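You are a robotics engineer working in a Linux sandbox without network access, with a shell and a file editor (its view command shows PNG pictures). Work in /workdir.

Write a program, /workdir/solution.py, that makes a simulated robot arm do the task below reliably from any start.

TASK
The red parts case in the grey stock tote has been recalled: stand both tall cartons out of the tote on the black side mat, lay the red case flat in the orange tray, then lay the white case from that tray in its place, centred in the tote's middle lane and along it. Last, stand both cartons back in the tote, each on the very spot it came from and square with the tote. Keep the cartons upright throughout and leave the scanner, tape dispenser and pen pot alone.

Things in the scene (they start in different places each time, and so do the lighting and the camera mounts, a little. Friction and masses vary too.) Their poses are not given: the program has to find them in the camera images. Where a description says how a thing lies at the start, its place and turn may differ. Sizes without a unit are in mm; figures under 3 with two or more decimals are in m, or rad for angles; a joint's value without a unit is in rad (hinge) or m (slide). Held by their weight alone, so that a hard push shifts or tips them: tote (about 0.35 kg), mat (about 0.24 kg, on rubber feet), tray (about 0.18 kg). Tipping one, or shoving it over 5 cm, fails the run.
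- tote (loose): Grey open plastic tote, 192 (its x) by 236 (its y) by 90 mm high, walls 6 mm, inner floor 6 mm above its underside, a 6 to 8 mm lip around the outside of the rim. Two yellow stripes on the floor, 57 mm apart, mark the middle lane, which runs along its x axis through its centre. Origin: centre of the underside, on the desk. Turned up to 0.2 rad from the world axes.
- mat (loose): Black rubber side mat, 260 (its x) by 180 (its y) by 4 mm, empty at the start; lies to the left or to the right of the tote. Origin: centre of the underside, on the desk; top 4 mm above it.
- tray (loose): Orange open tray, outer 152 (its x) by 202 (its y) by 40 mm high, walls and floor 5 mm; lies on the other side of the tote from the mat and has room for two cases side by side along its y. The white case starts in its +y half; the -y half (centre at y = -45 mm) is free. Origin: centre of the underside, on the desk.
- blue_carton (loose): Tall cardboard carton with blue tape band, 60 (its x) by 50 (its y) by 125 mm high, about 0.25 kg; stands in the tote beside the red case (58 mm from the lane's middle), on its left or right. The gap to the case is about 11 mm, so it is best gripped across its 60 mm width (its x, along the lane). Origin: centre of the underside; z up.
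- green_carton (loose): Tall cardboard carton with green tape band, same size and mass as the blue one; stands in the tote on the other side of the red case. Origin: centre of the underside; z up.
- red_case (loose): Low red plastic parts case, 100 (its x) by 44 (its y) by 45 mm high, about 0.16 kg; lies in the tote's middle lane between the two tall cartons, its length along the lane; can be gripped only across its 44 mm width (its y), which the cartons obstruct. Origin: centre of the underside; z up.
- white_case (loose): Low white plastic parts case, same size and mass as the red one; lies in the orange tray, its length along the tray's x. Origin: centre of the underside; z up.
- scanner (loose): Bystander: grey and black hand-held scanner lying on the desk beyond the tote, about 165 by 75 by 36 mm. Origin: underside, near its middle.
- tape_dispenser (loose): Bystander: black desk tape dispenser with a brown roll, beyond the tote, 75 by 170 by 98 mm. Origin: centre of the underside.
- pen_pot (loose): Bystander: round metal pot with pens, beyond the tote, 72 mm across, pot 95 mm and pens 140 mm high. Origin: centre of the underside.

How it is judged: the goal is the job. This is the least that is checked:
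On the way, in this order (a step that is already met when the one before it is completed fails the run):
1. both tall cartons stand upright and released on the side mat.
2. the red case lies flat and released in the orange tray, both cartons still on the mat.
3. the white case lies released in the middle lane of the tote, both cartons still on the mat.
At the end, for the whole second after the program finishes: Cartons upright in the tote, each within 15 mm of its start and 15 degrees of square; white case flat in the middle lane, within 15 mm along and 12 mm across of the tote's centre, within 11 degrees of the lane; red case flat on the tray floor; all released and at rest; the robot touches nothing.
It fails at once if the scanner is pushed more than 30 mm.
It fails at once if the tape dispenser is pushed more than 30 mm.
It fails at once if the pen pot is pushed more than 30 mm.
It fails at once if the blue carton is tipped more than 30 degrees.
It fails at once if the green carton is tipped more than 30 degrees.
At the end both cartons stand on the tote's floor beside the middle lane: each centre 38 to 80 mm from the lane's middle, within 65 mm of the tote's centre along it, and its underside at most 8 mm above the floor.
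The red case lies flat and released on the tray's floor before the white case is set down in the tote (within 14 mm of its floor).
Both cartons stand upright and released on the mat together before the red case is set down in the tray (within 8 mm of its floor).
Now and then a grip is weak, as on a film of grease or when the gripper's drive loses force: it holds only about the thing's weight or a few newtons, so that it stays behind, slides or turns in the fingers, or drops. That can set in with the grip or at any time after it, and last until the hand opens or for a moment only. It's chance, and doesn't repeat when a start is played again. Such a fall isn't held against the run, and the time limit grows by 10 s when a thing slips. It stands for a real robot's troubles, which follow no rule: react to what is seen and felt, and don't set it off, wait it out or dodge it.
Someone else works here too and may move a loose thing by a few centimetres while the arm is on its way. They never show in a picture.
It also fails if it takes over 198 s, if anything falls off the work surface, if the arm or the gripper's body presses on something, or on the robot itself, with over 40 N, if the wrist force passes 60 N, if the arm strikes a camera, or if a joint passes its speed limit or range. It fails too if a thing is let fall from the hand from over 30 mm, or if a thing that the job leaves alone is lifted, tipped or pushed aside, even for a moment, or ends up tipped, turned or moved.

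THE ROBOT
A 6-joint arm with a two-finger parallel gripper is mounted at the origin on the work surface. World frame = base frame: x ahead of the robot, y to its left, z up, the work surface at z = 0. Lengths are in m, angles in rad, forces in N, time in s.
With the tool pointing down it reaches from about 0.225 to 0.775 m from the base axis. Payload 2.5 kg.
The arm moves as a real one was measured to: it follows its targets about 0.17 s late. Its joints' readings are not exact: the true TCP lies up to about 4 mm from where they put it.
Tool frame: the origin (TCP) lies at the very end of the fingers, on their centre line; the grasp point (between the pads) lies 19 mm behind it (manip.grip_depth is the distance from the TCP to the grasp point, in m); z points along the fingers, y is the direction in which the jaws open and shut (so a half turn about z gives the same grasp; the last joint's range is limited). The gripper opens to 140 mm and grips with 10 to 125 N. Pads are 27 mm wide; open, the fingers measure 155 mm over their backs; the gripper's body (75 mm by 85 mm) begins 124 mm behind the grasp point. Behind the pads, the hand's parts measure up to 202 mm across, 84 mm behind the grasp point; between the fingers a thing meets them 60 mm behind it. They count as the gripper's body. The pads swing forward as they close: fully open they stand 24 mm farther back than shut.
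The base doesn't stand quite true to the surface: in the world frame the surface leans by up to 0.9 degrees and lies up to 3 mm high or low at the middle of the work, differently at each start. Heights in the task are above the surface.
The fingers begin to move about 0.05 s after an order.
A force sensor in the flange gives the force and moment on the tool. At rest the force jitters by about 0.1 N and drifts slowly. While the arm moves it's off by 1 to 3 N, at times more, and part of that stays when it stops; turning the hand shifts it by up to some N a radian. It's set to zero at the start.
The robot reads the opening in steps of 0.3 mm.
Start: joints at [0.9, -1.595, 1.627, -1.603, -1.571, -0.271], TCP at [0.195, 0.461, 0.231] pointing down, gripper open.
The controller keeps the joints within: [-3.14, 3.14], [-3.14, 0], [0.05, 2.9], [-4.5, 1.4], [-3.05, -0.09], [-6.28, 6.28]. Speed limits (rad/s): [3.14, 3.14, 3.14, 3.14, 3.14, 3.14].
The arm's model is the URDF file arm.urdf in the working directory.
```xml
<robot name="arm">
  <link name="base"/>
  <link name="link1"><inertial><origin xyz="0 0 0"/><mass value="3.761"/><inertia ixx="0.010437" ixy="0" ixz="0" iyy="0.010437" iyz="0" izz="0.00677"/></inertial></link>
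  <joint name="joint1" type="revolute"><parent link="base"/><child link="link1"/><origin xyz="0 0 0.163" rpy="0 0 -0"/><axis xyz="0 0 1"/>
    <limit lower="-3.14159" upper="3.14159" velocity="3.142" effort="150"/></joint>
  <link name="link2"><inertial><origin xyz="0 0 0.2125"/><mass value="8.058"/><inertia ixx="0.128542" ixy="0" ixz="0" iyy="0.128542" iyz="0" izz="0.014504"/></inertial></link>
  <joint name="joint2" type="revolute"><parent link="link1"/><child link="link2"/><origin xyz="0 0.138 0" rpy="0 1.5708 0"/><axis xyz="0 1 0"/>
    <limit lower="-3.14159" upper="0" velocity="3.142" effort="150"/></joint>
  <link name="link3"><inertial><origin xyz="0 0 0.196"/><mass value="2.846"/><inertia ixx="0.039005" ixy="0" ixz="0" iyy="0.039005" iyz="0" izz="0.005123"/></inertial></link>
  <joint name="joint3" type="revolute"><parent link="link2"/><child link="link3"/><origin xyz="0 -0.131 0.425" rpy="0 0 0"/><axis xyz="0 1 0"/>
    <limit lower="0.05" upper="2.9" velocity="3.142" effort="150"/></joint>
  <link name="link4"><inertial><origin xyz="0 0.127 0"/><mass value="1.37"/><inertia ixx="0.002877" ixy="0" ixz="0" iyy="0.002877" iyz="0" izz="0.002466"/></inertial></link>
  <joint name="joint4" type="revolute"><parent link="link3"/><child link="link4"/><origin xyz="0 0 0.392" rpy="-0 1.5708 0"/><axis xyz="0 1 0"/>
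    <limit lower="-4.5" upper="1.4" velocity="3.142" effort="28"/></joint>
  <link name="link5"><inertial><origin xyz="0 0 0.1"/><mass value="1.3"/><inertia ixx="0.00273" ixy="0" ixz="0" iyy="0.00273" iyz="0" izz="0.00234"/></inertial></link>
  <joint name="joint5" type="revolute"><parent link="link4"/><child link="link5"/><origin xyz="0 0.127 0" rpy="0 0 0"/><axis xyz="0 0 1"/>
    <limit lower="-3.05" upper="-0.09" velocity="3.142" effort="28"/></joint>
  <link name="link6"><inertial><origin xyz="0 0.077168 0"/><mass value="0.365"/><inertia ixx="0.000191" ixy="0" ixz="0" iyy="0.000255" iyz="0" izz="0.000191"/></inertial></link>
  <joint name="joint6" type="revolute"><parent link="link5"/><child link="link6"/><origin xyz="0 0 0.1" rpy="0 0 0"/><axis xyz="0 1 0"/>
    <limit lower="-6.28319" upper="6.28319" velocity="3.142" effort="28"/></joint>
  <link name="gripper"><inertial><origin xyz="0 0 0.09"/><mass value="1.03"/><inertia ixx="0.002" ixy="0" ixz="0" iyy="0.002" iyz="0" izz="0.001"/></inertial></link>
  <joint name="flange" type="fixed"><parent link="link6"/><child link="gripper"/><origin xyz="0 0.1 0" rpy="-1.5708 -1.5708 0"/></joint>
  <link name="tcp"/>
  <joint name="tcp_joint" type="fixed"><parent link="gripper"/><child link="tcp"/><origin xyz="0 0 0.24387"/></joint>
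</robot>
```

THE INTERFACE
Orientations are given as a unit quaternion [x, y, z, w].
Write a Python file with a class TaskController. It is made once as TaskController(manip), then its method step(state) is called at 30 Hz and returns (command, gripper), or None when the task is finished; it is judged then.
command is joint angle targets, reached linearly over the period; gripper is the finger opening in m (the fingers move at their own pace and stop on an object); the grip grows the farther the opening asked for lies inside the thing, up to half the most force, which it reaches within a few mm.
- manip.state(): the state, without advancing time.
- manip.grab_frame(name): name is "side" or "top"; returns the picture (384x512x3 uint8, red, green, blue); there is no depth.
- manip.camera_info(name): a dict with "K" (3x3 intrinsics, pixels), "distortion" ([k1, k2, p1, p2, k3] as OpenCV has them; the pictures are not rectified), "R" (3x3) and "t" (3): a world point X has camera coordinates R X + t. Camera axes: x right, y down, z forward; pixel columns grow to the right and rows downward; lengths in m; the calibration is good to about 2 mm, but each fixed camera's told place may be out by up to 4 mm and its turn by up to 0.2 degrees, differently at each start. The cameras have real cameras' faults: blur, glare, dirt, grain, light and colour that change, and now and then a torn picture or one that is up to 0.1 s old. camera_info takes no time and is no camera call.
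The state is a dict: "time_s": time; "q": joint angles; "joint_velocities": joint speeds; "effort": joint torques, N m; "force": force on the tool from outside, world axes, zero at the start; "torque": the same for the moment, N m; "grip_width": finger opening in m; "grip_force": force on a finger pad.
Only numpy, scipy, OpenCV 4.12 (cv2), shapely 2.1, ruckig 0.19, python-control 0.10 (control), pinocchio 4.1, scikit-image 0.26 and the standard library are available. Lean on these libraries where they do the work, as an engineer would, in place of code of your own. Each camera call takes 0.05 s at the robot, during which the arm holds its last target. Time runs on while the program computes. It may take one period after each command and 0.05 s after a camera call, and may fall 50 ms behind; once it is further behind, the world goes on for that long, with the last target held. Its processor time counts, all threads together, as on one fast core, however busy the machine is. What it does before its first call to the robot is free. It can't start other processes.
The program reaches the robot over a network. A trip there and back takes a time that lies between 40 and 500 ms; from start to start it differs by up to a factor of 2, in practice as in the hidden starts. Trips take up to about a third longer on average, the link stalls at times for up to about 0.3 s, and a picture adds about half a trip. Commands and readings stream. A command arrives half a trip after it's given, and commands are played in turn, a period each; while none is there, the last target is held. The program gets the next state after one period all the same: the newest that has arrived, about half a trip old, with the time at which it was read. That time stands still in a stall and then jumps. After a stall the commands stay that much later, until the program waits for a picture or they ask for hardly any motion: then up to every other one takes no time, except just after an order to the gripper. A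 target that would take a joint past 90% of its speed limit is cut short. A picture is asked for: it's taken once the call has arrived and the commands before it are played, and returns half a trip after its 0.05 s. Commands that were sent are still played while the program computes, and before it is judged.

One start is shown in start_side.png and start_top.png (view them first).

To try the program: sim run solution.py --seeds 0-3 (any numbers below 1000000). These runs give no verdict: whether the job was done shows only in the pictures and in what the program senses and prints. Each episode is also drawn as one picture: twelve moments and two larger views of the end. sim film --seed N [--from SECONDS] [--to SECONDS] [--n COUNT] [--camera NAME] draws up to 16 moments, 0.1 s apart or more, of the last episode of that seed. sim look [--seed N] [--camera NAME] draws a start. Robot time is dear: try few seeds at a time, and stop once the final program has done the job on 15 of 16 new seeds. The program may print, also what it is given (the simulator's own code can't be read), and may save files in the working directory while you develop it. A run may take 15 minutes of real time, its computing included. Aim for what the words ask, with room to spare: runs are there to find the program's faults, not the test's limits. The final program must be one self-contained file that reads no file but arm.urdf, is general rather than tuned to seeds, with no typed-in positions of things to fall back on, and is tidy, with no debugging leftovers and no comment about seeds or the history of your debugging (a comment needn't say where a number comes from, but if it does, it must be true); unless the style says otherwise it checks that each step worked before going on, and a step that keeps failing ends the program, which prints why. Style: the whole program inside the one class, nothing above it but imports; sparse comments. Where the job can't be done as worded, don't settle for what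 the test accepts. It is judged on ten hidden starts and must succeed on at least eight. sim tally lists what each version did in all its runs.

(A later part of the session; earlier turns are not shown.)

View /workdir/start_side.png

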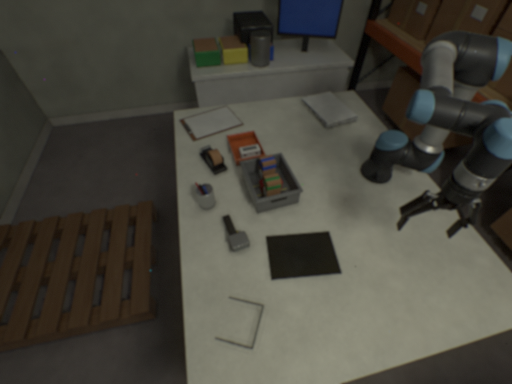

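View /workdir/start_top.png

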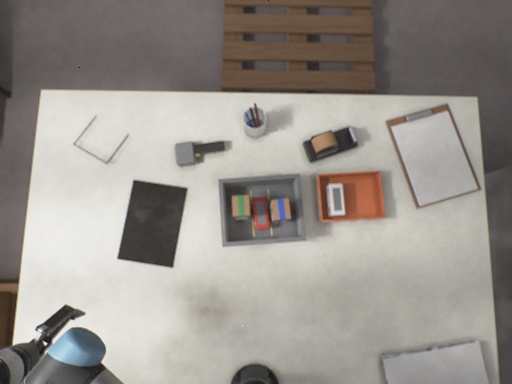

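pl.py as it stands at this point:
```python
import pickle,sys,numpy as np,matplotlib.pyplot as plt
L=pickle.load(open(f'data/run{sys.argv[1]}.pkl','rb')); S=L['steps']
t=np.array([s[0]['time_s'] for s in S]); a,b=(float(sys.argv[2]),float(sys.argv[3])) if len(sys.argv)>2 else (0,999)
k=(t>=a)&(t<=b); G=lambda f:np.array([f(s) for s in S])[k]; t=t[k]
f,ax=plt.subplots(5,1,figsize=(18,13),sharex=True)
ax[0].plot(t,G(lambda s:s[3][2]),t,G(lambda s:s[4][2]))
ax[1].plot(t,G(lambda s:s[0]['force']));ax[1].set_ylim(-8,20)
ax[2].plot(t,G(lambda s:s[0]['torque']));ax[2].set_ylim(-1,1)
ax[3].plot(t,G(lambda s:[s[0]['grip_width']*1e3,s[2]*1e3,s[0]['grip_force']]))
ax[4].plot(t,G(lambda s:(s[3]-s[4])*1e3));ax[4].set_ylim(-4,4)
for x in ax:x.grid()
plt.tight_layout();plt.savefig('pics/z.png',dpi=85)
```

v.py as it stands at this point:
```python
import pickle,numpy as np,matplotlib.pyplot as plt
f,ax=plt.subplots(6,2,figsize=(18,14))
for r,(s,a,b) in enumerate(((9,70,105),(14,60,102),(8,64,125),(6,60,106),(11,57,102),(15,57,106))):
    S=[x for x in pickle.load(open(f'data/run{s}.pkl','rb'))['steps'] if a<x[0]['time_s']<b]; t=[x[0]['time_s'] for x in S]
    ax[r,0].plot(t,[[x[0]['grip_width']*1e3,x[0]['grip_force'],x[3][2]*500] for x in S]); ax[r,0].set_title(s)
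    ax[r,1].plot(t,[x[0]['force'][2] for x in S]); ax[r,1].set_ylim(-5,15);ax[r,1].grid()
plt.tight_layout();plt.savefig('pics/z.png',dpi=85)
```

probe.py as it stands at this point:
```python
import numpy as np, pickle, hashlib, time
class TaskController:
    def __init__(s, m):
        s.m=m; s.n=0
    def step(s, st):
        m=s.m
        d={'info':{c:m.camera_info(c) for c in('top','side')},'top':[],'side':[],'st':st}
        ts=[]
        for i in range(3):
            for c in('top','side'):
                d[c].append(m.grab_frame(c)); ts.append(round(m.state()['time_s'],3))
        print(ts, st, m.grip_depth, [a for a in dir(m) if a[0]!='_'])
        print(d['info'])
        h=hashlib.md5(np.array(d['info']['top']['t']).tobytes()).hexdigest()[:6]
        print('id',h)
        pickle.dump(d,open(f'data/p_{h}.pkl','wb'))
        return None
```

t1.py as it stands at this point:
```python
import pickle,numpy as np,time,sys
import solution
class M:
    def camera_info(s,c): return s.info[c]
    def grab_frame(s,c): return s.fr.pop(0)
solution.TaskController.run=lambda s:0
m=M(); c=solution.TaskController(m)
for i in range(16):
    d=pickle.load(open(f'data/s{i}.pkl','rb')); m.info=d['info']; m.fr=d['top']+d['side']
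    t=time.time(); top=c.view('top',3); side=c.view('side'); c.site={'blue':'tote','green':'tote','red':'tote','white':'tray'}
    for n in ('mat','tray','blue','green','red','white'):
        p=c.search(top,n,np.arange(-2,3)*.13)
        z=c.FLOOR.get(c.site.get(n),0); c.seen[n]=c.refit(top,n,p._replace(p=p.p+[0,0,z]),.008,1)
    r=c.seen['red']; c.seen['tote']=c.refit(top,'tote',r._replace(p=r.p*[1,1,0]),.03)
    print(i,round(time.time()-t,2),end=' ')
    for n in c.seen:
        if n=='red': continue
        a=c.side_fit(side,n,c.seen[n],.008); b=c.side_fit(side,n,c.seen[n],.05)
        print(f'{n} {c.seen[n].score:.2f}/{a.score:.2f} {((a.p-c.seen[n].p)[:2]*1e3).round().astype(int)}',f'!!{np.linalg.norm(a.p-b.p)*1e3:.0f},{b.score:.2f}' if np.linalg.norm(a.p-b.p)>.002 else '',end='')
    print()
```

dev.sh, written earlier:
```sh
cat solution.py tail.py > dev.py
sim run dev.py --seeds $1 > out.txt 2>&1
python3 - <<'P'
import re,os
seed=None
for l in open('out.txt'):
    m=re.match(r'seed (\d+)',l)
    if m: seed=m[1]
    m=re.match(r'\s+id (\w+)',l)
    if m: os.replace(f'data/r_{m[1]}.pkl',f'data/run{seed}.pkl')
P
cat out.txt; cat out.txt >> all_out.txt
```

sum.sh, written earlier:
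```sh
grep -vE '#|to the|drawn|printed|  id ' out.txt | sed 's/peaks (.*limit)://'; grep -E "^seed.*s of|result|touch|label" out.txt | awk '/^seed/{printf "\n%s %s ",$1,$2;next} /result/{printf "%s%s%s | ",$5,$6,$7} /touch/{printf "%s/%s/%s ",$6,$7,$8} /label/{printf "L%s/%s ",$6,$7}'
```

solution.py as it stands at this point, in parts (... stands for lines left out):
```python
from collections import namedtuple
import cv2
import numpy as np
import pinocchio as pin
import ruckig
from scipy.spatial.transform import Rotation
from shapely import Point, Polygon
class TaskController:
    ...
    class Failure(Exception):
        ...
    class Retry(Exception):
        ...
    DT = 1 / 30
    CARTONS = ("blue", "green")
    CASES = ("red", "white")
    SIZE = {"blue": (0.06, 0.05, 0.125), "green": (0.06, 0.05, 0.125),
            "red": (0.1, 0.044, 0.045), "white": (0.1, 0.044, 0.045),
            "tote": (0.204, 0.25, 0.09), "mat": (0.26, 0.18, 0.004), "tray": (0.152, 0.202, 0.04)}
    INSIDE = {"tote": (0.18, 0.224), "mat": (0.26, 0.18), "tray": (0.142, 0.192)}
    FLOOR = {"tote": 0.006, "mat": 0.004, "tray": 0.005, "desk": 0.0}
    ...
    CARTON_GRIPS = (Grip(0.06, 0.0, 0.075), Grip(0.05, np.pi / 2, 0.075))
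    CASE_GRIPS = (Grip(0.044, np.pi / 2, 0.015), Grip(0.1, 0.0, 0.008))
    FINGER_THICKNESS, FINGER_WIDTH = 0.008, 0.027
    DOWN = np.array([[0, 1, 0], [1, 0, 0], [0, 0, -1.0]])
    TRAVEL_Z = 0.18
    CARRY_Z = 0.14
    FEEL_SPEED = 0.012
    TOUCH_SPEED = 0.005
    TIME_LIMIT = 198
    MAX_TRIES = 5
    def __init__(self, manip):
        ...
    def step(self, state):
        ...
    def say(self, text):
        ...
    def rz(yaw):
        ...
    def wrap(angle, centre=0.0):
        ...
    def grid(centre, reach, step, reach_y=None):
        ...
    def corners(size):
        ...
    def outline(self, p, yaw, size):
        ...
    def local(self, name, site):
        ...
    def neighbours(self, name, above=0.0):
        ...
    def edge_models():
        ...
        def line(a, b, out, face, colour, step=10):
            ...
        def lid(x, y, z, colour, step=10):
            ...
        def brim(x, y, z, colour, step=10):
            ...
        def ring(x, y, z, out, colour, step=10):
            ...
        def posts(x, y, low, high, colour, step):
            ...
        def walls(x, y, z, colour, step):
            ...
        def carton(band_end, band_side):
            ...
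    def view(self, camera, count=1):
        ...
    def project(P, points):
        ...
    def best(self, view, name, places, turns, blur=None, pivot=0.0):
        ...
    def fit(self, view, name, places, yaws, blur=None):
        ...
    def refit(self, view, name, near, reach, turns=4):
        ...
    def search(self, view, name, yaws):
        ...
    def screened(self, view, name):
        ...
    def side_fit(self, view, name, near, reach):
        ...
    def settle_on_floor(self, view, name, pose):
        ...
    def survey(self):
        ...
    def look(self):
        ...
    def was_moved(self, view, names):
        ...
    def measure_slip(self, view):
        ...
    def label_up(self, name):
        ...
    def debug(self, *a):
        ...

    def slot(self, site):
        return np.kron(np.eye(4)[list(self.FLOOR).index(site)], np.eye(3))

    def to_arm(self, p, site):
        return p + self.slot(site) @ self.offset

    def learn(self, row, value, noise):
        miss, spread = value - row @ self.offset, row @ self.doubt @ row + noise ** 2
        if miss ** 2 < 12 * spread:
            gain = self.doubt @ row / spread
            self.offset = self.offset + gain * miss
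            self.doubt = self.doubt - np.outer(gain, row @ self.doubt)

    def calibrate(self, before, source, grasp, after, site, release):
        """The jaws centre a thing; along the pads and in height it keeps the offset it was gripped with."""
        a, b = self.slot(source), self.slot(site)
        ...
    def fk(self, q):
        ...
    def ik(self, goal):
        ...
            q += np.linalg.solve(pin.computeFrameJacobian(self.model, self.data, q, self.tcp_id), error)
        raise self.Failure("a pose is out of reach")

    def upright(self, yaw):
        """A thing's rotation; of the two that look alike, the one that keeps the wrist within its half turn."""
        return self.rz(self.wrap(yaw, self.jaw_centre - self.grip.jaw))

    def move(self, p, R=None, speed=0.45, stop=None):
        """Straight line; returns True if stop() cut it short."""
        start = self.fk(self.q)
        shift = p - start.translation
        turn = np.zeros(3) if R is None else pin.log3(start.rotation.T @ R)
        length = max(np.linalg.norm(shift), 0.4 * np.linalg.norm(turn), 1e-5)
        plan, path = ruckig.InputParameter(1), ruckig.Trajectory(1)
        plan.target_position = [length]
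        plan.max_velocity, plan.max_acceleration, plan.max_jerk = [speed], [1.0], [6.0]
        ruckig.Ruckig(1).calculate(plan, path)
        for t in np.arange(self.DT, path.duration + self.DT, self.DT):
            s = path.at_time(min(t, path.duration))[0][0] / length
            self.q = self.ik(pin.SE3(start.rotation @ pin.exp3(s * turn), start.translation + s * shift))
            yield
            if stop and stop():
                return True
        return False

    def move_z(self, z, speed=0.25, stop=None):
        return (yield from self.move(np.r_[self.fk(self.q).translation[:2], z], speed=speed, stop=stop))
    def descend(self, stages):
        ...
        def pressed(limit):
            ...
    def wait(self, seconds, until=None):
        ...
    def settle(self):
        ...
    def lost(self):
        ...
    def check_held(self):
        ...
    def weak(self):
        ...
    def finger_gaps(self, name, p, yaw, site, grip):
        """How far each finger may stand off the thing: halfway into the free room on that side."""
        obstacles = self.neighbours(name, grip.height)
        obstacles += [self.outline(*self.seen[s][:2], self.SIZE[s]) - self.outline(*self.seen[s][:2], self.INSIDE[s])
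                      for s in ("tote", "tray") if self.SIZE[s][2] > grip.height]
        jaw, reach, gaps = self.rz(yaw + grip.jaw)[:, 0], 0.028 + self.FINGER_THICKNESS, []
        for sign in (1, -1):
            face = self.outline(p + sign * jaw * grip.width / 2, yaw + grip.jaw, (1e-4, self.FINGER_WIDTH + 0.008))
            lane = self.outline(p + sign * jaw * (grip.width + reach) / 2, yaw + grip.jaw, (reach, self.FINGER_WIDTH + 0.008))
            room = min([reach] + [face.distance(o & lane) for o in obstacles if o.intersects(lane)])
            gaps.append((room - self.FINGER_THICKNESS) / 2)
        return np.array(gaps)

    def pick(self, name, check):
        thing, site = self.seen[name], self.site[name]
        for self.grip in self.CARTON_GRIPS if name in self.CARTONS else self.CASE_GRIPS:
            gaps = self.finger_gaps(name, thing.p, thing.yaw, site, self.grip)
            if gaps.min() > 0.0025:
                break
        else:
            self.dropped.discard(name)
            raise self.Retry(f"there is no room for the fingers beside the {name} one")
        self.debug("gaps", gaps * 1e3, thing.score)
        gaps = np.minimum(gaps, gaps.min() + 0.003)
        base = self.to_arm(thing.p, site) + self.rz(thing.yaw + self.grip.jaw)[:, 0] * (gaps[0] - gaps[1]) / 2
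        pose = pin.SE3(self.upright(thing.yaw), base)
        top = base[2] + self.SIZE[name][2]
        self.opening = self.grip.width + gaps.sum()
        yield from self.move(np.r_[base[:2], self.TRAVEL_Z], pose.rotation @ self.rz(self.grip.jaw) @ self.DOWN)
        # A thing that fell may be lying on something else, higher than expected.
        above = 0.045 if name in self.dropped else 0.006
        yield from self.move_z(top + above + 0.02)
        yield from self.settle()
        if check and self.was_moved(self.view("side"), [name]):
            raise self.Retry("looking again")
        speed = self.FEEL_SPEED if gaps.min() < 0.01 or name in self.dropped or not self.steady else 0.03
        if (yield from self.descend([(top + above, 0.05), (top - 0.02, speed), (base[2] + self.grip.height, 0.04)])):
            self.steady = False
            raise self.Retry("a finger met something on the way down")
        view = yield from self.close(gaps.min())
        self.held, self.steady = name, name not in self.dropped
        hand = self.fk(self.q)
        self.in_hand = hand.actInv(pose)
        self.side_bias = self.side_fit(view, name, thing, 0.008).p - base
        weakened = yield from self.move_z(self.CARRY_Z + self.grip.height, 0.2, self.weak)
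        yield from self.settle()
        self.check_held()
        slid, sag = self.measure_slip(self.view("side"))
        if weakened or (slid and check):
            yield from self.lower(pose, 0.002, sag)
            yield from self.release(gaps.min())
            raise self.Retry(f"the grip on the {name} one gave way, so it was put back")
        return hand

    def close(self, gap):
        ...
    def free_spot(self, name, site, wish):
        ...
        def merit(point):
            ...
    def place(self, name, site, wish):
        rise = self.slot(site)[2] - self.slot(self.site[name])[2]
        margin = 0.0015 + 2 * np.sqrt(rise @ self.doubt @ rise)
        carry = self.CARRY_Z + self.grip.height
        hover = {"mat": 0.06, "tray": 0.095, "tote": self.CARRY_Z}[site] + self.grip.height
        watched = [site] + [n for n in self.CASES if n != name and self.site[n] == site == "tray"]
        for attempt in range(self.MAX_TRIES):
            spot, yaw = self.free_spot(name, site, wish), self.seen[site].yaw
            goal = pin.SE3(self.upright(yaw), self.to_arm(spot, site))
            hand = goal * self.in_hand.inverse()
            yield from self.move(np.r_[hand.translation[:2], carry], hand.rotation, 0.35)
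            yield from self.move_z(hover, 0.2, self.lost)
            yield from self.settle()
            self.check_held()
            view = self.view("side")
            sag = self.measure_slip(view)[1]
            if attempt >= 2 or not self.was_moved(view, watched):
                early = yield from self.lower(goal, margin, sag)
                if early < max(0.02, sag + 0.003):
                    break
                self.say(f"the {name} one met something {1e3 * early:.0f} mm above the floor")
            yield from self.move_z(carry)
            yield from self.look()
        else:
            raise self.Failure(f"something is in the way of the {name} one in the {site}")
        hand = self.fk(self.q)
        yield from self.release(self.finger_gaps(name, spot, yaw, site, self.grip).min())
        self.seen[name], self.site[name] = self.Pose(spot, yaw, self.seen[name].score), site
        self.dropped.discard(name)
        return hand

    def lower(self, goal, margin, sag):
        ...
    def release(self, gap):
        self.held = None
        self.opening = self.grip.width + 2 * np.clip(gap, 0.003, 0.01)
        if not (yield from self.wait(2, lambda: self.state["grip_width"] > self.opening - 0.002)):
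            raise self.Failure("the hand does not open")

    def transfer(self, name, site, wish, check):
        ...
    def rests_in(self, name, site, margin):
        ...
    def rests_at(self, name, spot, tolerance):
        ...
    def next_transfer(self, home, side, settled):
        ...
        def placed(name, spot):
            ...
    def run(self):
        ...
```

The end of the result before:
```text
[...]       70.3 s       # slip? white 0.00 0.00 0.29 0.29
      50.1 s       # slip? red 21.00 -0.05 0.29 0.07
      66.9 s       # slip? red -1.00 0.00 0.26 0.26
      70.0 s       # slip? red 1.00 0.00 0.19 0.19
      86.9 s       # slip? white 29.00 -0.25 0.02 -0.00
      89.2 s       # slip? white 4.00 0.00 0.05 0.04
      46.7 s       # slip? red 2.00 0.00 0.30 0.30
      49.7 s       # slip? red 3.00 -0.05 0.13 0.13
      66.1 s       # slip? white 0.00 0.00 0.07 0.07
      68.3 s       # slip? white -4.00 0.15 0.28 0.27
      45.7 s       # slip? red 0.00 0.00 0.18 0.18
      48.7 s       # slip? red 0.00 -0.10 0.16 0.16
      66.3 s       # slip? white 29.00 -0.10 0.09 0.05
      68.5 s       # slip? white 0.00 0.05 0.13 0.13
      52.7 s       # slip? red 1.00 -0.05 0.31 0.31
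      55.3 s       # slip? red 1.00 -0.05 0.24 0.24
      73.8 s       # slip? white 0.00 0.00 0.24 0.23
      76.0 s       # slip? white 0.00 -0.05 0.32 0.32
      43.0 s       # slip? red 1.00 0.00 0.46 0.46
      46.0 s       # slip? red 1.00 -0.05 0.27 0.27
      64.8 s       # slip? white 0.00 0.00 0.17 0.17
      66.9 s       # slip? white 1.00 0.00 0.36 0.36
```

```bash
cd /workdir; python3 pl.py 17 38 76; grep -A48 "^seed 17: ran" out.txt | tail -28
```

View /workdir/pics/z.png

```text
      34.3 s       # result [-1.0, 0.6] -0.01 0.52
      34.3 s  red to the tray
      34.3 s       # gaps [14.0, 14.0] 0.74
      38.2 s       # moved? red [0.0, 0.0] 0.62 0.38 0.38
      43.0 s       # slip? red 1.00 0.00 0.46 0.46
      46.0 s       # slip? red 1.00 -0.05 0.27 0.27
      46.0 s       # moved? tray [1.0, -4.2] 0.61 0.53 0.52
      46.0 s       # moved? white [-0.4, 0.0] 0.45 0.42 0.42
      52.5 s       # touch True -5.51 7.66 30.00
      55.9 s       # offset [5.7, -8.6, 0.3, 5.9, -7.8, 3.0, 4.6, -9.5, -3.3]
      55.9 s       # result [1.3, 10.0] -0.01 0.43
      55.9 s  white to the tote
      55.9 s       # gaps [12.0, 12.0] 0.64
      60.0 s       # moved? white [0.0, -0.4] 0.41 0.38 0.38
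      64.8 s       # slip? white 0.00 0.00 0.17 0.17
      66.9 s       # slip? white 1.00 0.00 0.36 0.36
      66.9 s       # moved? tote [0.4, 0.0] 0.55 0.54 0.53
      71.7 s       # touch True 0.65 3.40 30.00
      75.0 s       # offset [5.6, -6.5, 0.4, 5.9, -5.8, 3.1, 4.8, -9.3, -3.5]
      75.0 s       # result [0.5, -2.4] 0.00 0.70
      75.0 s  green to the tote
      75.0 s       # gaps [14.0, 14.0] 0.50
      78.5 s       # moved? green [-0.4, 0.4] 0.33 0.38 0.38
      83.8 s       # slip? green 1.00 0.00 0.29 0.29
      85.7 s       # slip? green -1.00 0.00 0.26 0.26
      85.7 s       # moved? tote [0.4, -0.4] 0.47 0.44 0.44
      88.7 s       # touch True 0.08 2.88 0.00
      91.6 s       # offset [5.3, -6.5, 0.4, 5.8, -5.9, 3.1, 4.6, -9.3, -3.5]
```

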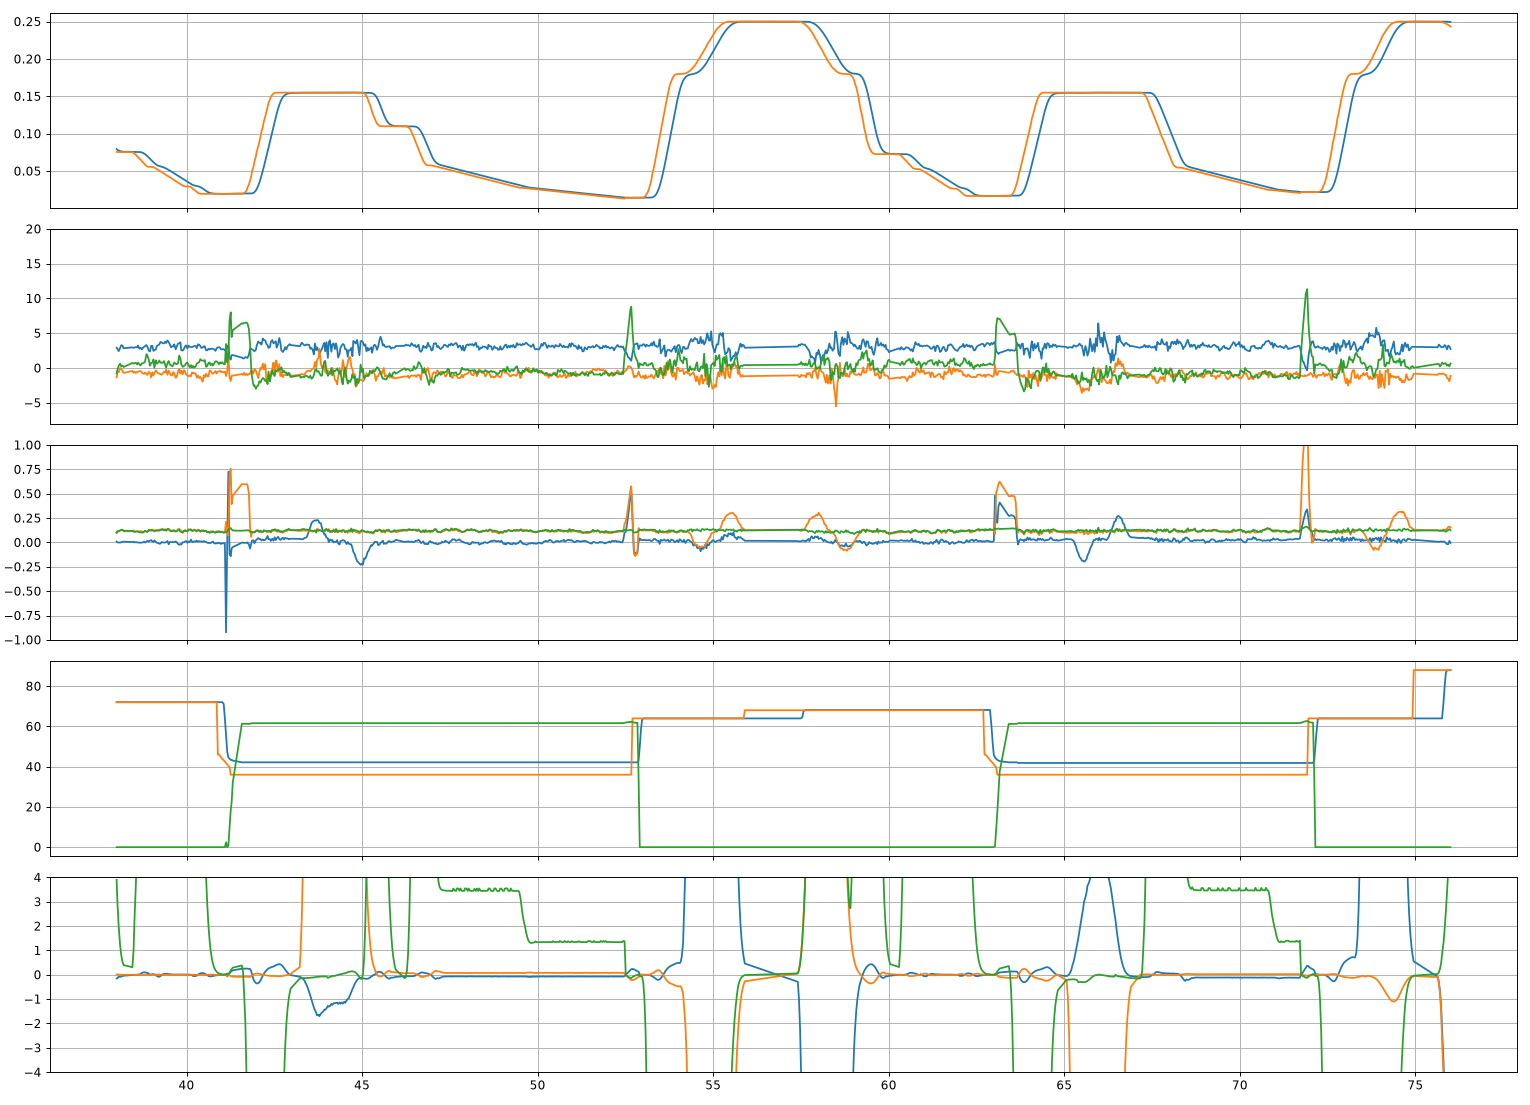

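```bash
cd /workdir; cat > v.py <<'E'
import pickle,numpy as np
for s in (17,16,8,6,7,13):
    S=pickle.load(open(f'data/run{s}.pkl','rb'))['steps']; F=np.array([x[0]['force'] for x in S]); n=np.linalg.norm(F,axis=1); k=n.argmax()
    print(s,[(round(x[0]['time_s'],2),x[0]['force'].round().tolist(),round(x[0]['grip_width']*1e3),round(x[0]['grip_force']),round(x[3][2]*1e3,1)) for x in S[k-3:k+3]])
E
python3 v.py
```

```text
17 [(15.82, [-9.0, -4.0, 22.0], 59, 65, np.float64(80.9)), (15.85, [-11.0, -4.0, 25.0], 59, 65, np.float64(80.9)), (15.88, [-12.0, -5.0, 28.0], 59, 65, np.float64(80.8)), (15.92, [-12.0, -5.0, 28.0], 59, 65, np.float64(80.8)), (15.95, [-9.0, -4.0, 20.0], 59, 65, np.float64(80.9)), (15.98, [-7.0, -3.0, 14.0], 59, 64, np.float64(81.0))]
16 [(61.27, [-9.0, 2.0, 12.0], 42, 63, np.float64(18.0)), (61.31, [-10.0, 2.0, 15.0], 42, 63, np.float64(18.0)), (61.34, [-11.0, 1.0, 18.0], 42, 63, np.float64(18.0)), (61.38, [-12.0, 1.0, 20.0], 42, 64, np.float64(18.0)), (61.41, [-10.0, 1.0, 15.0], 42, 63, np.float64(18.0)), (61.44, [-6.0, 2.0, 8.0], 42, 63, np.float64(18.0))]
8 [(94.12, [-7.0, 7.0, 12.0], 42, 63, np.float64(21.2)), (94.16, [-8.0, 7.0, 15.0], 42, 63, np.float64(21.1)), (94.19, [-8.0, 7.0, 17.0], 42, 63, np.float64(21.1)), (94.22, [-9.0, 7.0, 18.0], 42, 64, np.float64(21.1)), (94.26, [-7.0, 7.0, 13.0], 42, 63, np.float64(21.1)), (94.29, [-4.0, 7.0, 7.0], 42, 62, np.float64(21.2))]
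6 [(19.2, [-6.0, -3.0, 14.0], 59, 64, np.float64(82.5)), (19.23, [-6.0, -3.0, 16.0], 59, 64, np.float64(82.4)), (19.27, [-7.0, -3.0, 18.0], 59, 64, np.float64(82.4)), (19.3, [-7.0, -3.0, 18.0], 59, 64, np.float64(82.4)), (19.33, [-6.0, -3.0, 13.0], 59, 64, np.float64(82.5)), (19.37, [-5.0, -2.0, 9.0], 59, 64, np.float64(82.6))]
7 [(17.32, [-4.0, 4.0, 9.0], 59, 64, np.float64(74.0)), (17.35, [-5.0, 5.0, 12.0], 59, 64, np.float64(74.0)), (17.38, [-5.0, 6.0, 14.0], 59, 64, np.float64(73.9)), (17.42, [-6.0, 7.0, 16.0], 59, 64, np.float64(73.9)), (17.45, [-5.0, 6.0, 14.0], 59, 64, np.float64(73.9)), (17.48, [-4.0, 5.0, 9.0], 59, 64, np.float64(74.0))]
13 [(20.77, [-1.0, 1.0, 5.0], 59, 63, np.float64(80.2)), (20.8, [-2.0, 2.0, 7.0], 59, 64, np.float64(80.2)), (20.83, [-2.0, 3.0, 10.0], 59, 64, np.float64(80.1)), (20.87, [-3.0, 4.0, 13.0], 59, 64, np.float64(80.1)), (20.9, [-3.0, 3.0, 11.0], 59, 64, np.float64(80.1)), (20.93, [-2.0, 3.0, 8.0], 59, 64, np.float64(80.2))]
```

```bash
cd /workdir; cat > v.py <<'E'
import pickle,numpy as np
S=pickle.load(open(f'data/run17.pkl','rb'))['steps']
for x in S:
    if 15.2<x[0]['time_s']<16.1: print(round(x[0]['time_s'],3),round(x[0]['force'][2],1),round(x[3][2]*1e3,2),round(x[4][2]*1e3,2))
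for s in (17,16,8,6):
    S=pickle.load(open(f'data/run{s}.pkl','rb'))['steps']; t=np.array([x[0]['time_s'] for x in S]); print(s,(np.diff(t)==0).sum(),len(t),t[1:][np.diff(t)==0].round(1))
E
python3 v.py
```

```text
15.217 -1.7 83.01 81.05
15.25 -1.5 82.86 80.88
15.283 -1.3 82.71 80.72
15.317 -1.5 82.56 80.55
15.35 -1.5 82.39 80.38
15.375 -1.6 82.27 80.22
15.408 -1.5 82.1 80.05
15.442 -1.5 81.95 79.88
15.483 -1.7 81.73 79.72
15.508 -1.8 81.61 79.55
15.55 -1.7 81.4 79.38
15.575 -1.5 81.28 79.22
15.617 4.1 81.13 81.13
15.65 7.5 81.1 81.13
15.675 9.7 81.07 81.13
15.717 12.8 81.03 81.13
15.75 16.4 80.99 81.13
15.783 19.2 80.95 81.13
15.817 22.0 80.91 81.13
15.85 25.1 80.88 81.13
15.883 28.1 80.85 81.13
15.917 28.2 80.85 81.13
15.95 20.4 80.93 81.13
15.983 14.1 81.01 81.13
16.017 -0.5 81.06 81.13
16.05 1.0 80.96 81.13
16.083 0.8 80.95 81.13
17 3 2895 [14.8 14.8 14.8]
16 11 3141 [ 39.9  39.9  39.9  97.4  97.4  97.4  97.4  97.4 107.7 107.7 108.7]
8 12 3470 [ 2.2  2.2  2.2  2.2  2.2  2.2  2.2  9.6 39.8 39.8 39.8 39.8]
6 33 3076 [ 17.   17.   17.   17.   43.6  43.6  43.6  43.6  68.5  68.5  68.5  68.5
  68.5  73.1  91.9  92.9  92.9  92.9  98.   98.   98.   98.   98.  100.6
 100.6 100.6 100.6 100.6 100.6 100.6 103.9 103.9 103.9]
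```

```bash
cd /workdir; python3 - <<'E'
s=open('solution.py').read()
def R(a,b):
    global s
    assert s.count(a)==1,a
    s=s.replace(a,b)
R('''    def move(self, p, R=None, speed=0.45, stop=None):
        """Straight line; returns True if stop() cut it short."""
''','''    def move(self, p, R=None, speed=0.45, stop=None):
        """Straight line; returns True if stop() cut it short."""
        # At feeling speeds the target may lead the arm only so far, which bounds the force when the link lags.
        lead = 0.0009 + 0.2 * speed if speed <= self.FEEL_SPEED else np.inf
''')
R('''            yield
            if stop and stop():
                return True
        return False

    def move_z''','''            for _ in range(30):
                yield
                if stop and stop():
                    return True
                if self.fk(self.state["q"]).translation[2] - self.fk(self.q).translation[2] < lead:
                    break
        return False

    def move_z''')
R("0.028 + self.FINGER_THICKNESS","0.044 + self.FINGER_THICKNESS")
R("np.clip(gap, 0.003, 0.01)","np.clip(gap, 0.003, 0.007)")
R('''        base = self.to_arm(thing.p, site) + self.rz(thing.yaw + self.grip.jaw)[:, 0] * (gaps[0] - gaps[1]) / 2
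''','''        jaw = self.rz(thing.yaw + self.grip.jaw)[:, 0]
        tight = gaps.min() < 0.008 + 2 * self.spread(jaw @ self.slot(site))
        base = self.to_arm(thing.p, site) + jaw * (gaps[0] - gaps[1]) / 2
''')
R("if gaps.min() < 0.01 or name in","if tight or name in")
R('''        rise = self.slot(site)[2] - self.slot(self.site[name])[2]
        margin = 0.0015 + 2 * np.sqrt(rise @ self.doubt @ rise)
''','''        margin = 0.0015 + 2 * self.spread(self.slot(site)[2] - self.slot(self.site[name])[2])
''')
R('''    def learn(self, row, value, noise):
        miss, spread = value - row @ self.offset, row @ self.doubt @ row + noise ** 2
        if miss ** 2 < 12 * spread:
            gain = self.doubt @ row / spread
''','''    def spread(self, row):
        return np.sqrt(row @ self.doubt @ row)

    def learn(self, row, value, noise):
        miss, variance = value - row @ self.offset, self.spread(row) ** 2 + noise ** 2
        if miss ** 2 < 12 * variance:
            gain = self.doubt @ row / variance
''')
open('solution.py','w').write(s)
E
cat >> tail.py <<'E'
    CARTON_GRIPS=Base.CARTON_GRIPS[::-1]
    CASE_GRIPS=Base.CASE_GRIPS[::-1]
    def survey(s):
        super().survey(); s.dropped|={'red','green'}
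E
bash dev.sh 18,19 >/dev/null; cp tail0.py tail.py; bash sum.sh; grep gaps out.txt
```

```text
seed 18: ran (162.72 s, 2.03 s of it while the program computed)
   {'wrist_N': 20.79, 'joint_speed': 0.51}; upsets: ['mat was moved 35 mm at 14.5 s']
      15.2 s  mat seems to have been moved
      18.0 s  mat is 36 mm from where it was expected
      94.3 s  the white one slipped out of the fingers
      96.3 s  white is 12 mm from where it was expected
     160.3 s  done
seed 19: ran (126.98 s, 1.98 s of it while the program computed)
   {'wrist_N': 13.77, 'joint_speed': 0.6}
     124.9 s  done
2 run

seed 18: 3.08/8.57/3.00 [0.9,1.6]0.00 | 2.08/3.42/0.00 [1.0,1.0]-0.02 | -0.73/7.70/37.00 [-0.7,3.7]-0.01 | [-19.8,44.4]-0.01 | 2.80/7.70/30.00 [-1.5,0.4]0.00 | -1.56/3.42/0.00 [-2.2,-0.5]0.02 | 1.09/2.89/0.00 [0.2,0.7]-0.00 | L0.64/0.46 L0.69/0.69 
seed 19: 0.06/8.57/1.00 [1.0,-1.4]0.00 | 1.67/8.57/0.00 [-0.0,-7.0]-0.01 | -3.90/7.70/37.00 [3.3,4.1]-0.01 | 5.50/7.70/37.00 [-1.1,-3.2]-0.00 | 0.27/3.40/50.00 [-0.3,5.0]0.00 | 1.68/2.88/3.00 [-0.9,1.9]-0.02 | L0.42/0.23 L0.63/0.60        0.0 s       # gaps [8.7, 22.0] 0.43
      28.1 s       # gaps [22.0, 10.7] 0.39
      51.8 s       # gaps [15.0, 16.6] 0.63
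      80.2 s       # gaps [11.7, 15.6] 0.75
      96.3 s       # gaps [10.7, 16.5] 0.73
     122.6 s       # gaps [22.0, 22.0] 0.38
     142.6 s       # gaps [22.0, 22.0] 0.36
       0.0 s       # gaps [9.8, 22.0] 0.41
      23.2 s       # gaps [22.0, 10.3] 0.43
      41.7 s       # gaps [18.1, 13.6] 0.61
      68.0 s       # gaps [6.0, 6.6] 0.73
      88.7 s       # gaps [22.0, 22.0] 0.41
     108.7 s       # gaps [22.0, 22.0] 0.31
```

```bash
cd /workdir; sim run probe.py --seeds 100-139 | grep -E "^seed|id " | grep -v drawn | paste - - | awk '{print $2,$NF}' | tr -d : | while read s h; do mv data/p_$h.pkl data/s$s.pkl; done
cat > t1.py <<'E'
import pickle,numpy as np,time,sys
import solution
class M:
    def camera_info(s,c): return s.info[c]
    def grab_frame(s,c): return s.fr.pop(0)
for i in list(range(16))+list(range(100,140)):
    m=M(); c=solution.TaskController(m)
    d=pickle.load(open(f'data/s{i}.pkl','rb')); m.info=d['info']; m.fr=d['top']+d['side']+d['top']
    try: c.survey()
    except Exception as e: print(i,'FAIL',e); continue
    m.fr=list(d['top']); top=c.view('top',3); t=c.seen['tote']
    G=c.grid(t.p,.04,.002); G=G[np.linalg.norm(G-t.p,axis=1)>.007]
    alt=c.best(top,'tote',G,c.rz(t.yaw+.02*np.arange(-3,4)))[2]
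    L=lambda n,s:f"{(c.local(n,s)[0]*1e3).round().astype(int)}{c.local(n,s)[1]:.2f}"
    print(i,' '.join(f'{p.score:.2f}' for p in c.seen.values()),f'alt {alt/t.score:.2f}',L('red','tote'),L('blue','tote'),L('green','tote'),L('white','tray'),(c.finger_gaps('white',*c.seen['white'][:2],'tray',c.CASE_GRIPS[0])*1e3).min().round(),
      [n for n in c.seen if n!='red' and c.side_fit(c.side,n,c.seen[n],.05).score>.02+c.side_fit(c.side,n,c.seen[n],.012).score], max(round(np.hypot(*c.seen[n].p[:2]),2) for n in c.seen))
print(list(c.seen))
E
python3 t1.py
```

```text
0 0.32 0.83 0.67 0.52 0.46 0.60 0.82 alt 0.90 [-5  1]0.02 [-14  59]0.03 [  2 -60]-0.03 [-4 51]0.03 7.0 [] 0.64
1 0.46 0.82 0.62 0.44 0.41 0.54 0.67 alt 0.76 [-3  0]0.02 [ -2 -61]-0.05 [10 57]0.01 [ 6 46]-0.06 9.0 [] 0.72
2 0.47 0.86 0.67 0.46 0.42 0.46 0.76 alt 0.73 [1 1]-0.03 [ 7 57]0.03 [  5 -60]-0.02 [12 45]-0.08 10.0 [] 0.69
3 0.48 0.83 0.72 0.45 0.49 0.57 0.79 alt 0.79 [ 6 -1]0.02 [  4 -58]-0.02 [ 0 59]-0.01 [ 3 45]-0.09 10.0 [] 0.59
4 0.53 0.89 0.61 0.44 0.41 0.63 0.72 alt 0.84 [6 1]0.00 [10 63]0.02 [ 15 -58]0.01 [ 0 46]-0.03 10.0 [] 0.68
5 0.42 0.88 0.69 0.43 0.41 0.51 0.74 alt 0.75 [-3  1]0.00 [  0 -59]-0.00 [15 58]0.00 [ 8 41]0.07 12.0 [] 0.69
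6 0.60 0.91 0.64 0.42 0.45 0.61 0.73 alt 0.86 [-5 -2]0.01 [16 59]-0.03 [ -9 -58]0.01 [ 0 40]-0.07 12.0 [] 0.62
7 0.43 0.87 0.58 0.46 0.43 0.65 0.70 alt 0.78 [-4  1]-0.03 [-2 58]0.04 [  8 -59]-0.02 [ 1 46]0.03 10.0 [] 0.65
8 0.47 0.87 0.62 0.41 0.44 0.60 0.69 alt 0.79 [-4 -1]-0.03 [-7 60]-0.01 [  4 -58]0.02 [-8 43]0.03 11.0 [] 0.63
9 0.54 0.89 0.58 0.46 0.49 0.45 0.65 alt 0.70 [4 2]0.02 [11 61]-0.03 [  7 -60]-0.02 [11 46]0.08 9.0 [] 0.66
10 0.51 0.85 0.67 0.40 0.42 0.52 0.76 alt 0.85 [ 4 -1]0.00 [ 8 59]-0.01 [  8 -62]-0.03 [-4 43]-0.03 11.0 [] 0.69
11 0.34 0.79 0.54 0.46 0.40 0.46 0.56 alt 0.90 [-3  0]-0.01 [-6 57]0.01 [  1 -56]0.04 [ 1 41]0.08 12.0 [] 0.65
12 0.43 0.91 0.63 0.49 0.50 0.51 0.69 alt 0.76 [5 2]-0.03 [-9 59]0.00 [ 12 -59]0.02 [11 48]-0.02 9.0 [] 0.69
13 0.50 0.87 0.54 0.44 0.40 0.47 0.67 alt 0.81 [5 3]0.01 [ 1 61]0.00 [ -9 -56]0.00 [12 41]0.09 12.0 [] 0.71
14 0.39 0.86 0.57 0.49 0.50 0.58 0.70 alt 0.76 [5 0]0.00 [  4 -57]-0.02 [ 7 58]-0.02 [-11  41]-0.07 12.0 [] 0.67
15 0.46 0.86 0.62 0.47 0.41 0.54 0.75 alt 0.78 [4 0]0.01 [12 56]-0.01 [ -8 -59]0.00 [ 7 42]-0.06 11.0 [] 0.68
100 0.45 0.88 0.63 0.52 0.48 0.59 0.70 alt 0.80 [ 6 -1]0.00 [  0 -57]0.03 [ 3 59]0.03 [ 7 47]-0.01 10.0 [] 0.7
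101 0.48 0.89 0.70 0.44 0.38 0.49 0.73 alt 0.78 [-1 -1]0.03 [-15  62]0.00 [ -4 -57]-0.01 [ 6 47]0.10 9.0 [] 0.61
102 0.45 0.88 0.59 0.46 0.45 0.48 0.68 alt 0.78 [-3  1]0.00 [ -9 -59]0.01 [ 2 59]0.05 [ 3 42]0.01 12.0 [] 0.67
103 0.47 0.85 0.59 0.40 0.41 0.57 0.63 alt 0.82 [-6  1]-0.02 [-14 -57]-0.03 [13 57]-0.02 [-2 41]-0.09 12.0 [] 0.7
104 0.53 0.82 0.71 0.46 0.43 0.53 0.77 alt 0.69 [-4  1]0.02 [10 57]-0.03 [ -7 -57]-0.00 [ 0 41]0.05 12.0 [] 0.68
105 0.49 0.88 0.59 0.47 0.47 0.61 0.64 alt 0.76 [2 2]0.01 [  1 -57]0.00 [-6 59]0.03 [-5 48]-0.03 9.0 [] 0.66
106 0.49 0.91 0.62 0.46 0.44 0.53 0.70 alt 0.80 [-1 -1]-0.03 [ -2 -59]0.02 [-9 56]-0.02 [-12  45]0.07 10.0 [] 0.65
107 0.55 0.93 0.68 0.43 0.45 0.62 0.73 alt 0.82 [6 0]0.00 [-10  60]-0.03 [ -5 -60]-0.03 [ 9 50]-0.03 8.0 [] 0.61
108 0.46 0.85 0.57 0.41 0.36 0.58 0.70 alt 0.77 [ 2 -2]-0.01 [-11  60]-0.03 [ -8 -59]-0.05 [ 7 47]0.01 9.0 [] 0.67
109 0.53 0.85 0.57 0.49 0.45 0.56 0.71 alt 0.77 [-6  2]0.03 [-9 62]0.02 [-12 -57]0.01 [-11  43]0.03 11.0 [] 0.69
110 0.40 0.82 0.57 0.43 0.37 0.45 0.70 alt 0.75 [5 1]-0.01 [  7 -57]0.00 [ 3 59]0.01 [ 4 44]0.04 11.0 [] 0.66
111 0.47 0.80 0.63 0.46 0.42 0.55 0.80 alt 0.81 [0 1]0.01 [-1 58]-0.01 [  4 -58]0.03 [ 9 42]-0.06 12.0 [] 0.63
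112 0.49 0.83 0.63 0.49 0.48 0.64 0.74 alt 0.75 [-1  0]-0.02 [ 9 62]-0.03 [ 10 -55]-0.04 [-11  44]-0.00 11.0 [] 0.55
113 0.53 0.92 0.58 0.49 0.40 0.70 0.73 alt 0.82 [-3  1]-0.00 [ 10 -62]0.01 [-9 56]0.02 [-10  45]-0.02 10.0 [] 0.65
114 0.56 0.88 0.56 0.48 0.44 0.52 0.66 alt 0.76 [ 5 -1]-0.03 [-9 58]0.04 [-13 -56]-0.01 [-5 45]-0.08 10.0 [] 0.65
115 0.46 0.86 0.46 0.45 0.38 0.51 0.58 alt 0.78 [0 2]0.03 [ 12 -55]0.02 [-10  59]-0.02 [-12  40]-0.10 12.0 [] 0.71
116 0.40 0.80 0.51 0.45 0.39 0.46 0.66 alt 0.72 [ 2 -1]-0.01 [13 57]0.04 [  4 -58]0.02 [-12  44]-0.01 11.0 [] 0.59
117 0.45 0.90 0.68 0.49 0.50 0.54 0.70 alt 0.74 [-4  1]-0.02 [12 59]0.00 [ -5 -60]0.04 [-1 40]-0.07 12.0 [] 0.65
118 0.44 0.80 0.64 0.50 0.45 0.47 0.67 alt 0.79 [ 4 -1]0.01 [-2 57]-0.00 [  3 -58]0.05 [-6 46]-0.07 9.0 [] 0.66
119 0.42 0.87 0.64 0.49 0.45 0.70 0.75 alt 0.78 [-5  0]0.03 [ -9 -62]-0.03 [ 6 57]0.00 [ 5 46]0.09 9.0 [] 0.65
120 0.42 0.84 0.61 0.46 0.41 0.58 0.67 alt 0.82 [-4 -1]0.02 [-8 58]0.00 [-12 -61]-0.03 [ 2 46]0.07 9.0 [] 0.7
121 0.48 0.86 0.68 0.48 0.48 0.67 0.77 alt 0.76 [-1  1]0.00 [-1 59]0.02 [ -6 -59]0.01 [ 5 47]-0.09 9.0 [] 0.62
122 0.46 0.84 0.64 0.52 0.47 0.67 0.78 alt 0.75 [1 0]-0.00 [  3 -60]-0.02 [-11  61]0.01 [ 9 42]-0.09 11.0 [] 0.66
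123 0.33 0.79 0.53 0.22 0.28 0.43 0.57 alt 0.80 [-4 -1]-0.02 [-7 59]0.02 [ -8 -58]-0.02 [-10  45]0.08 10.0 [] 0.64
124 0.52 0.84 0.66 0.41 0.40 0.50 0.70 alt 0.76 [-3  0]-0.01 [  8 -61]0.02 [-6 59]0.03 [-2 41]0.02 12.0 [] 0.67
125 0.35 0.76 0.49 0.45 0.38 0.45 0.61 alt 0.72 [-5 -1]-0.01 [-15 -58]-0.02 [ 9 58]-0.04 [-11  48]0.08 8.0 [] 0.69
126 0.49 0.86 0.61 0.46 0.45 0.60 0.65 alt 0.80 [5 3]-0.01 [-1 59]-0.03 [  6 -57]-0.01 [ 0 44]0.05 11.0 [] 0.61
127 0.38 0.85 0.57 0.41 0.41 0.56 0.69 alt 0.86 [2 1]0.02 [ -3 -60]0.01 [-2 60]-0.03 [ 6 47]-0.00 9.0 [] 0.59
128 0.43 0.83 0.63 0.46 0.45 0.61 0.76 alt 0.84 [5 0]-0.01 [-14 -61]0.04 [ 7 56]0.02 [-12  45]-0.01 11.0 [] 0.63
129 0.42 0.86 0.64 0.44 0.46 0.58 0.73 alt 0.79 [1 1]0.02 [ -5 -62]0.02 [ 3 59]-0.01 [ 6 41]0.00 12.0 [] 0.56
130 0.51 0.91 0.62 0.45 0.47 0.54 0.69 alt 0.72 [-1  0]0.00 [-9 59]0.01 [ -5 -59]-0.04 [-8 41]0.03 12.0 [] 0.67
131 0.42 0.80 0.64 0.47 0.41 0.60 0.72 alt 0.76 [-6  0]0.03 [-11 -60]0.02 [-10  58]-0.04 [-4 47]0.05 9.0 [] 0.6
132 0.54 0.90 0.50 0.42 0.42 0.46 0.66 alt 0.80 [ 1 -2]0.02 [15 58]0.01 [-10 -57]0.01 [-1 45]-0.06 10.0 [] 0.68
133 0.57 0.78 0.62 0.45 0.43 0.48 0.73 alt 0.73 [ 3 -2]-0.01 [ -7 -61]0.02 [ 4 57]0.03 [ 7 42]0.10 11.0 [] 0.72
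134 0.48 0.87 0.52 0.53 0.47 0.52 0.67 alt 0.73 [-6  0]-0.00 [ -2 -62]-0.02 [-6 59]-0.03 [-1 49]0.02 8.0 [] 0.68
135 0.45 0.90 0.65 0.47 0.45 0.60 0.76 alt 0.82 [-1 -1]-0.00 [  5 -59]0.03 [15 58]-0.03 [ 5 49]-0.04 8.0 [] 0.66
136 0.46 0.89 0.70 0.52 0.47 0.68 0.71 alt 0.83 [ 6 -2]0.01 [ -6 -59]0.01 [ 1 58]0.04 [-6 48]0.00 9.0 [] 0.64
137 0.59 0.87 0.57 0.48 0.50 0.58 0.74 alt 0.80 [ 5 -1]-0.02 [ 0 56]0.00 [ -7 -57]0.02 [ 8 40]0.09 12.0 [] 0.6
138 0.48 0.85 0.69 0.49 0.41 0.57 0.81 alt 0.79 [ 6 -3]-0.03 [-4 58]-0.02 [ 10 -58]-0.02 [11 50]-0.05 8.0 [] 0.63
139 0.47 0.89 0.59 0.50 0.46 0.62 0.70 alt 0.74 [3 1]0.02 [16 58]0.03 [ 17 -59]-0.02 [10 48]0.10 8.0 [] 0.71
['tote', 'mat', 'tray', 'blue', 'green', 'red', 'white']
```

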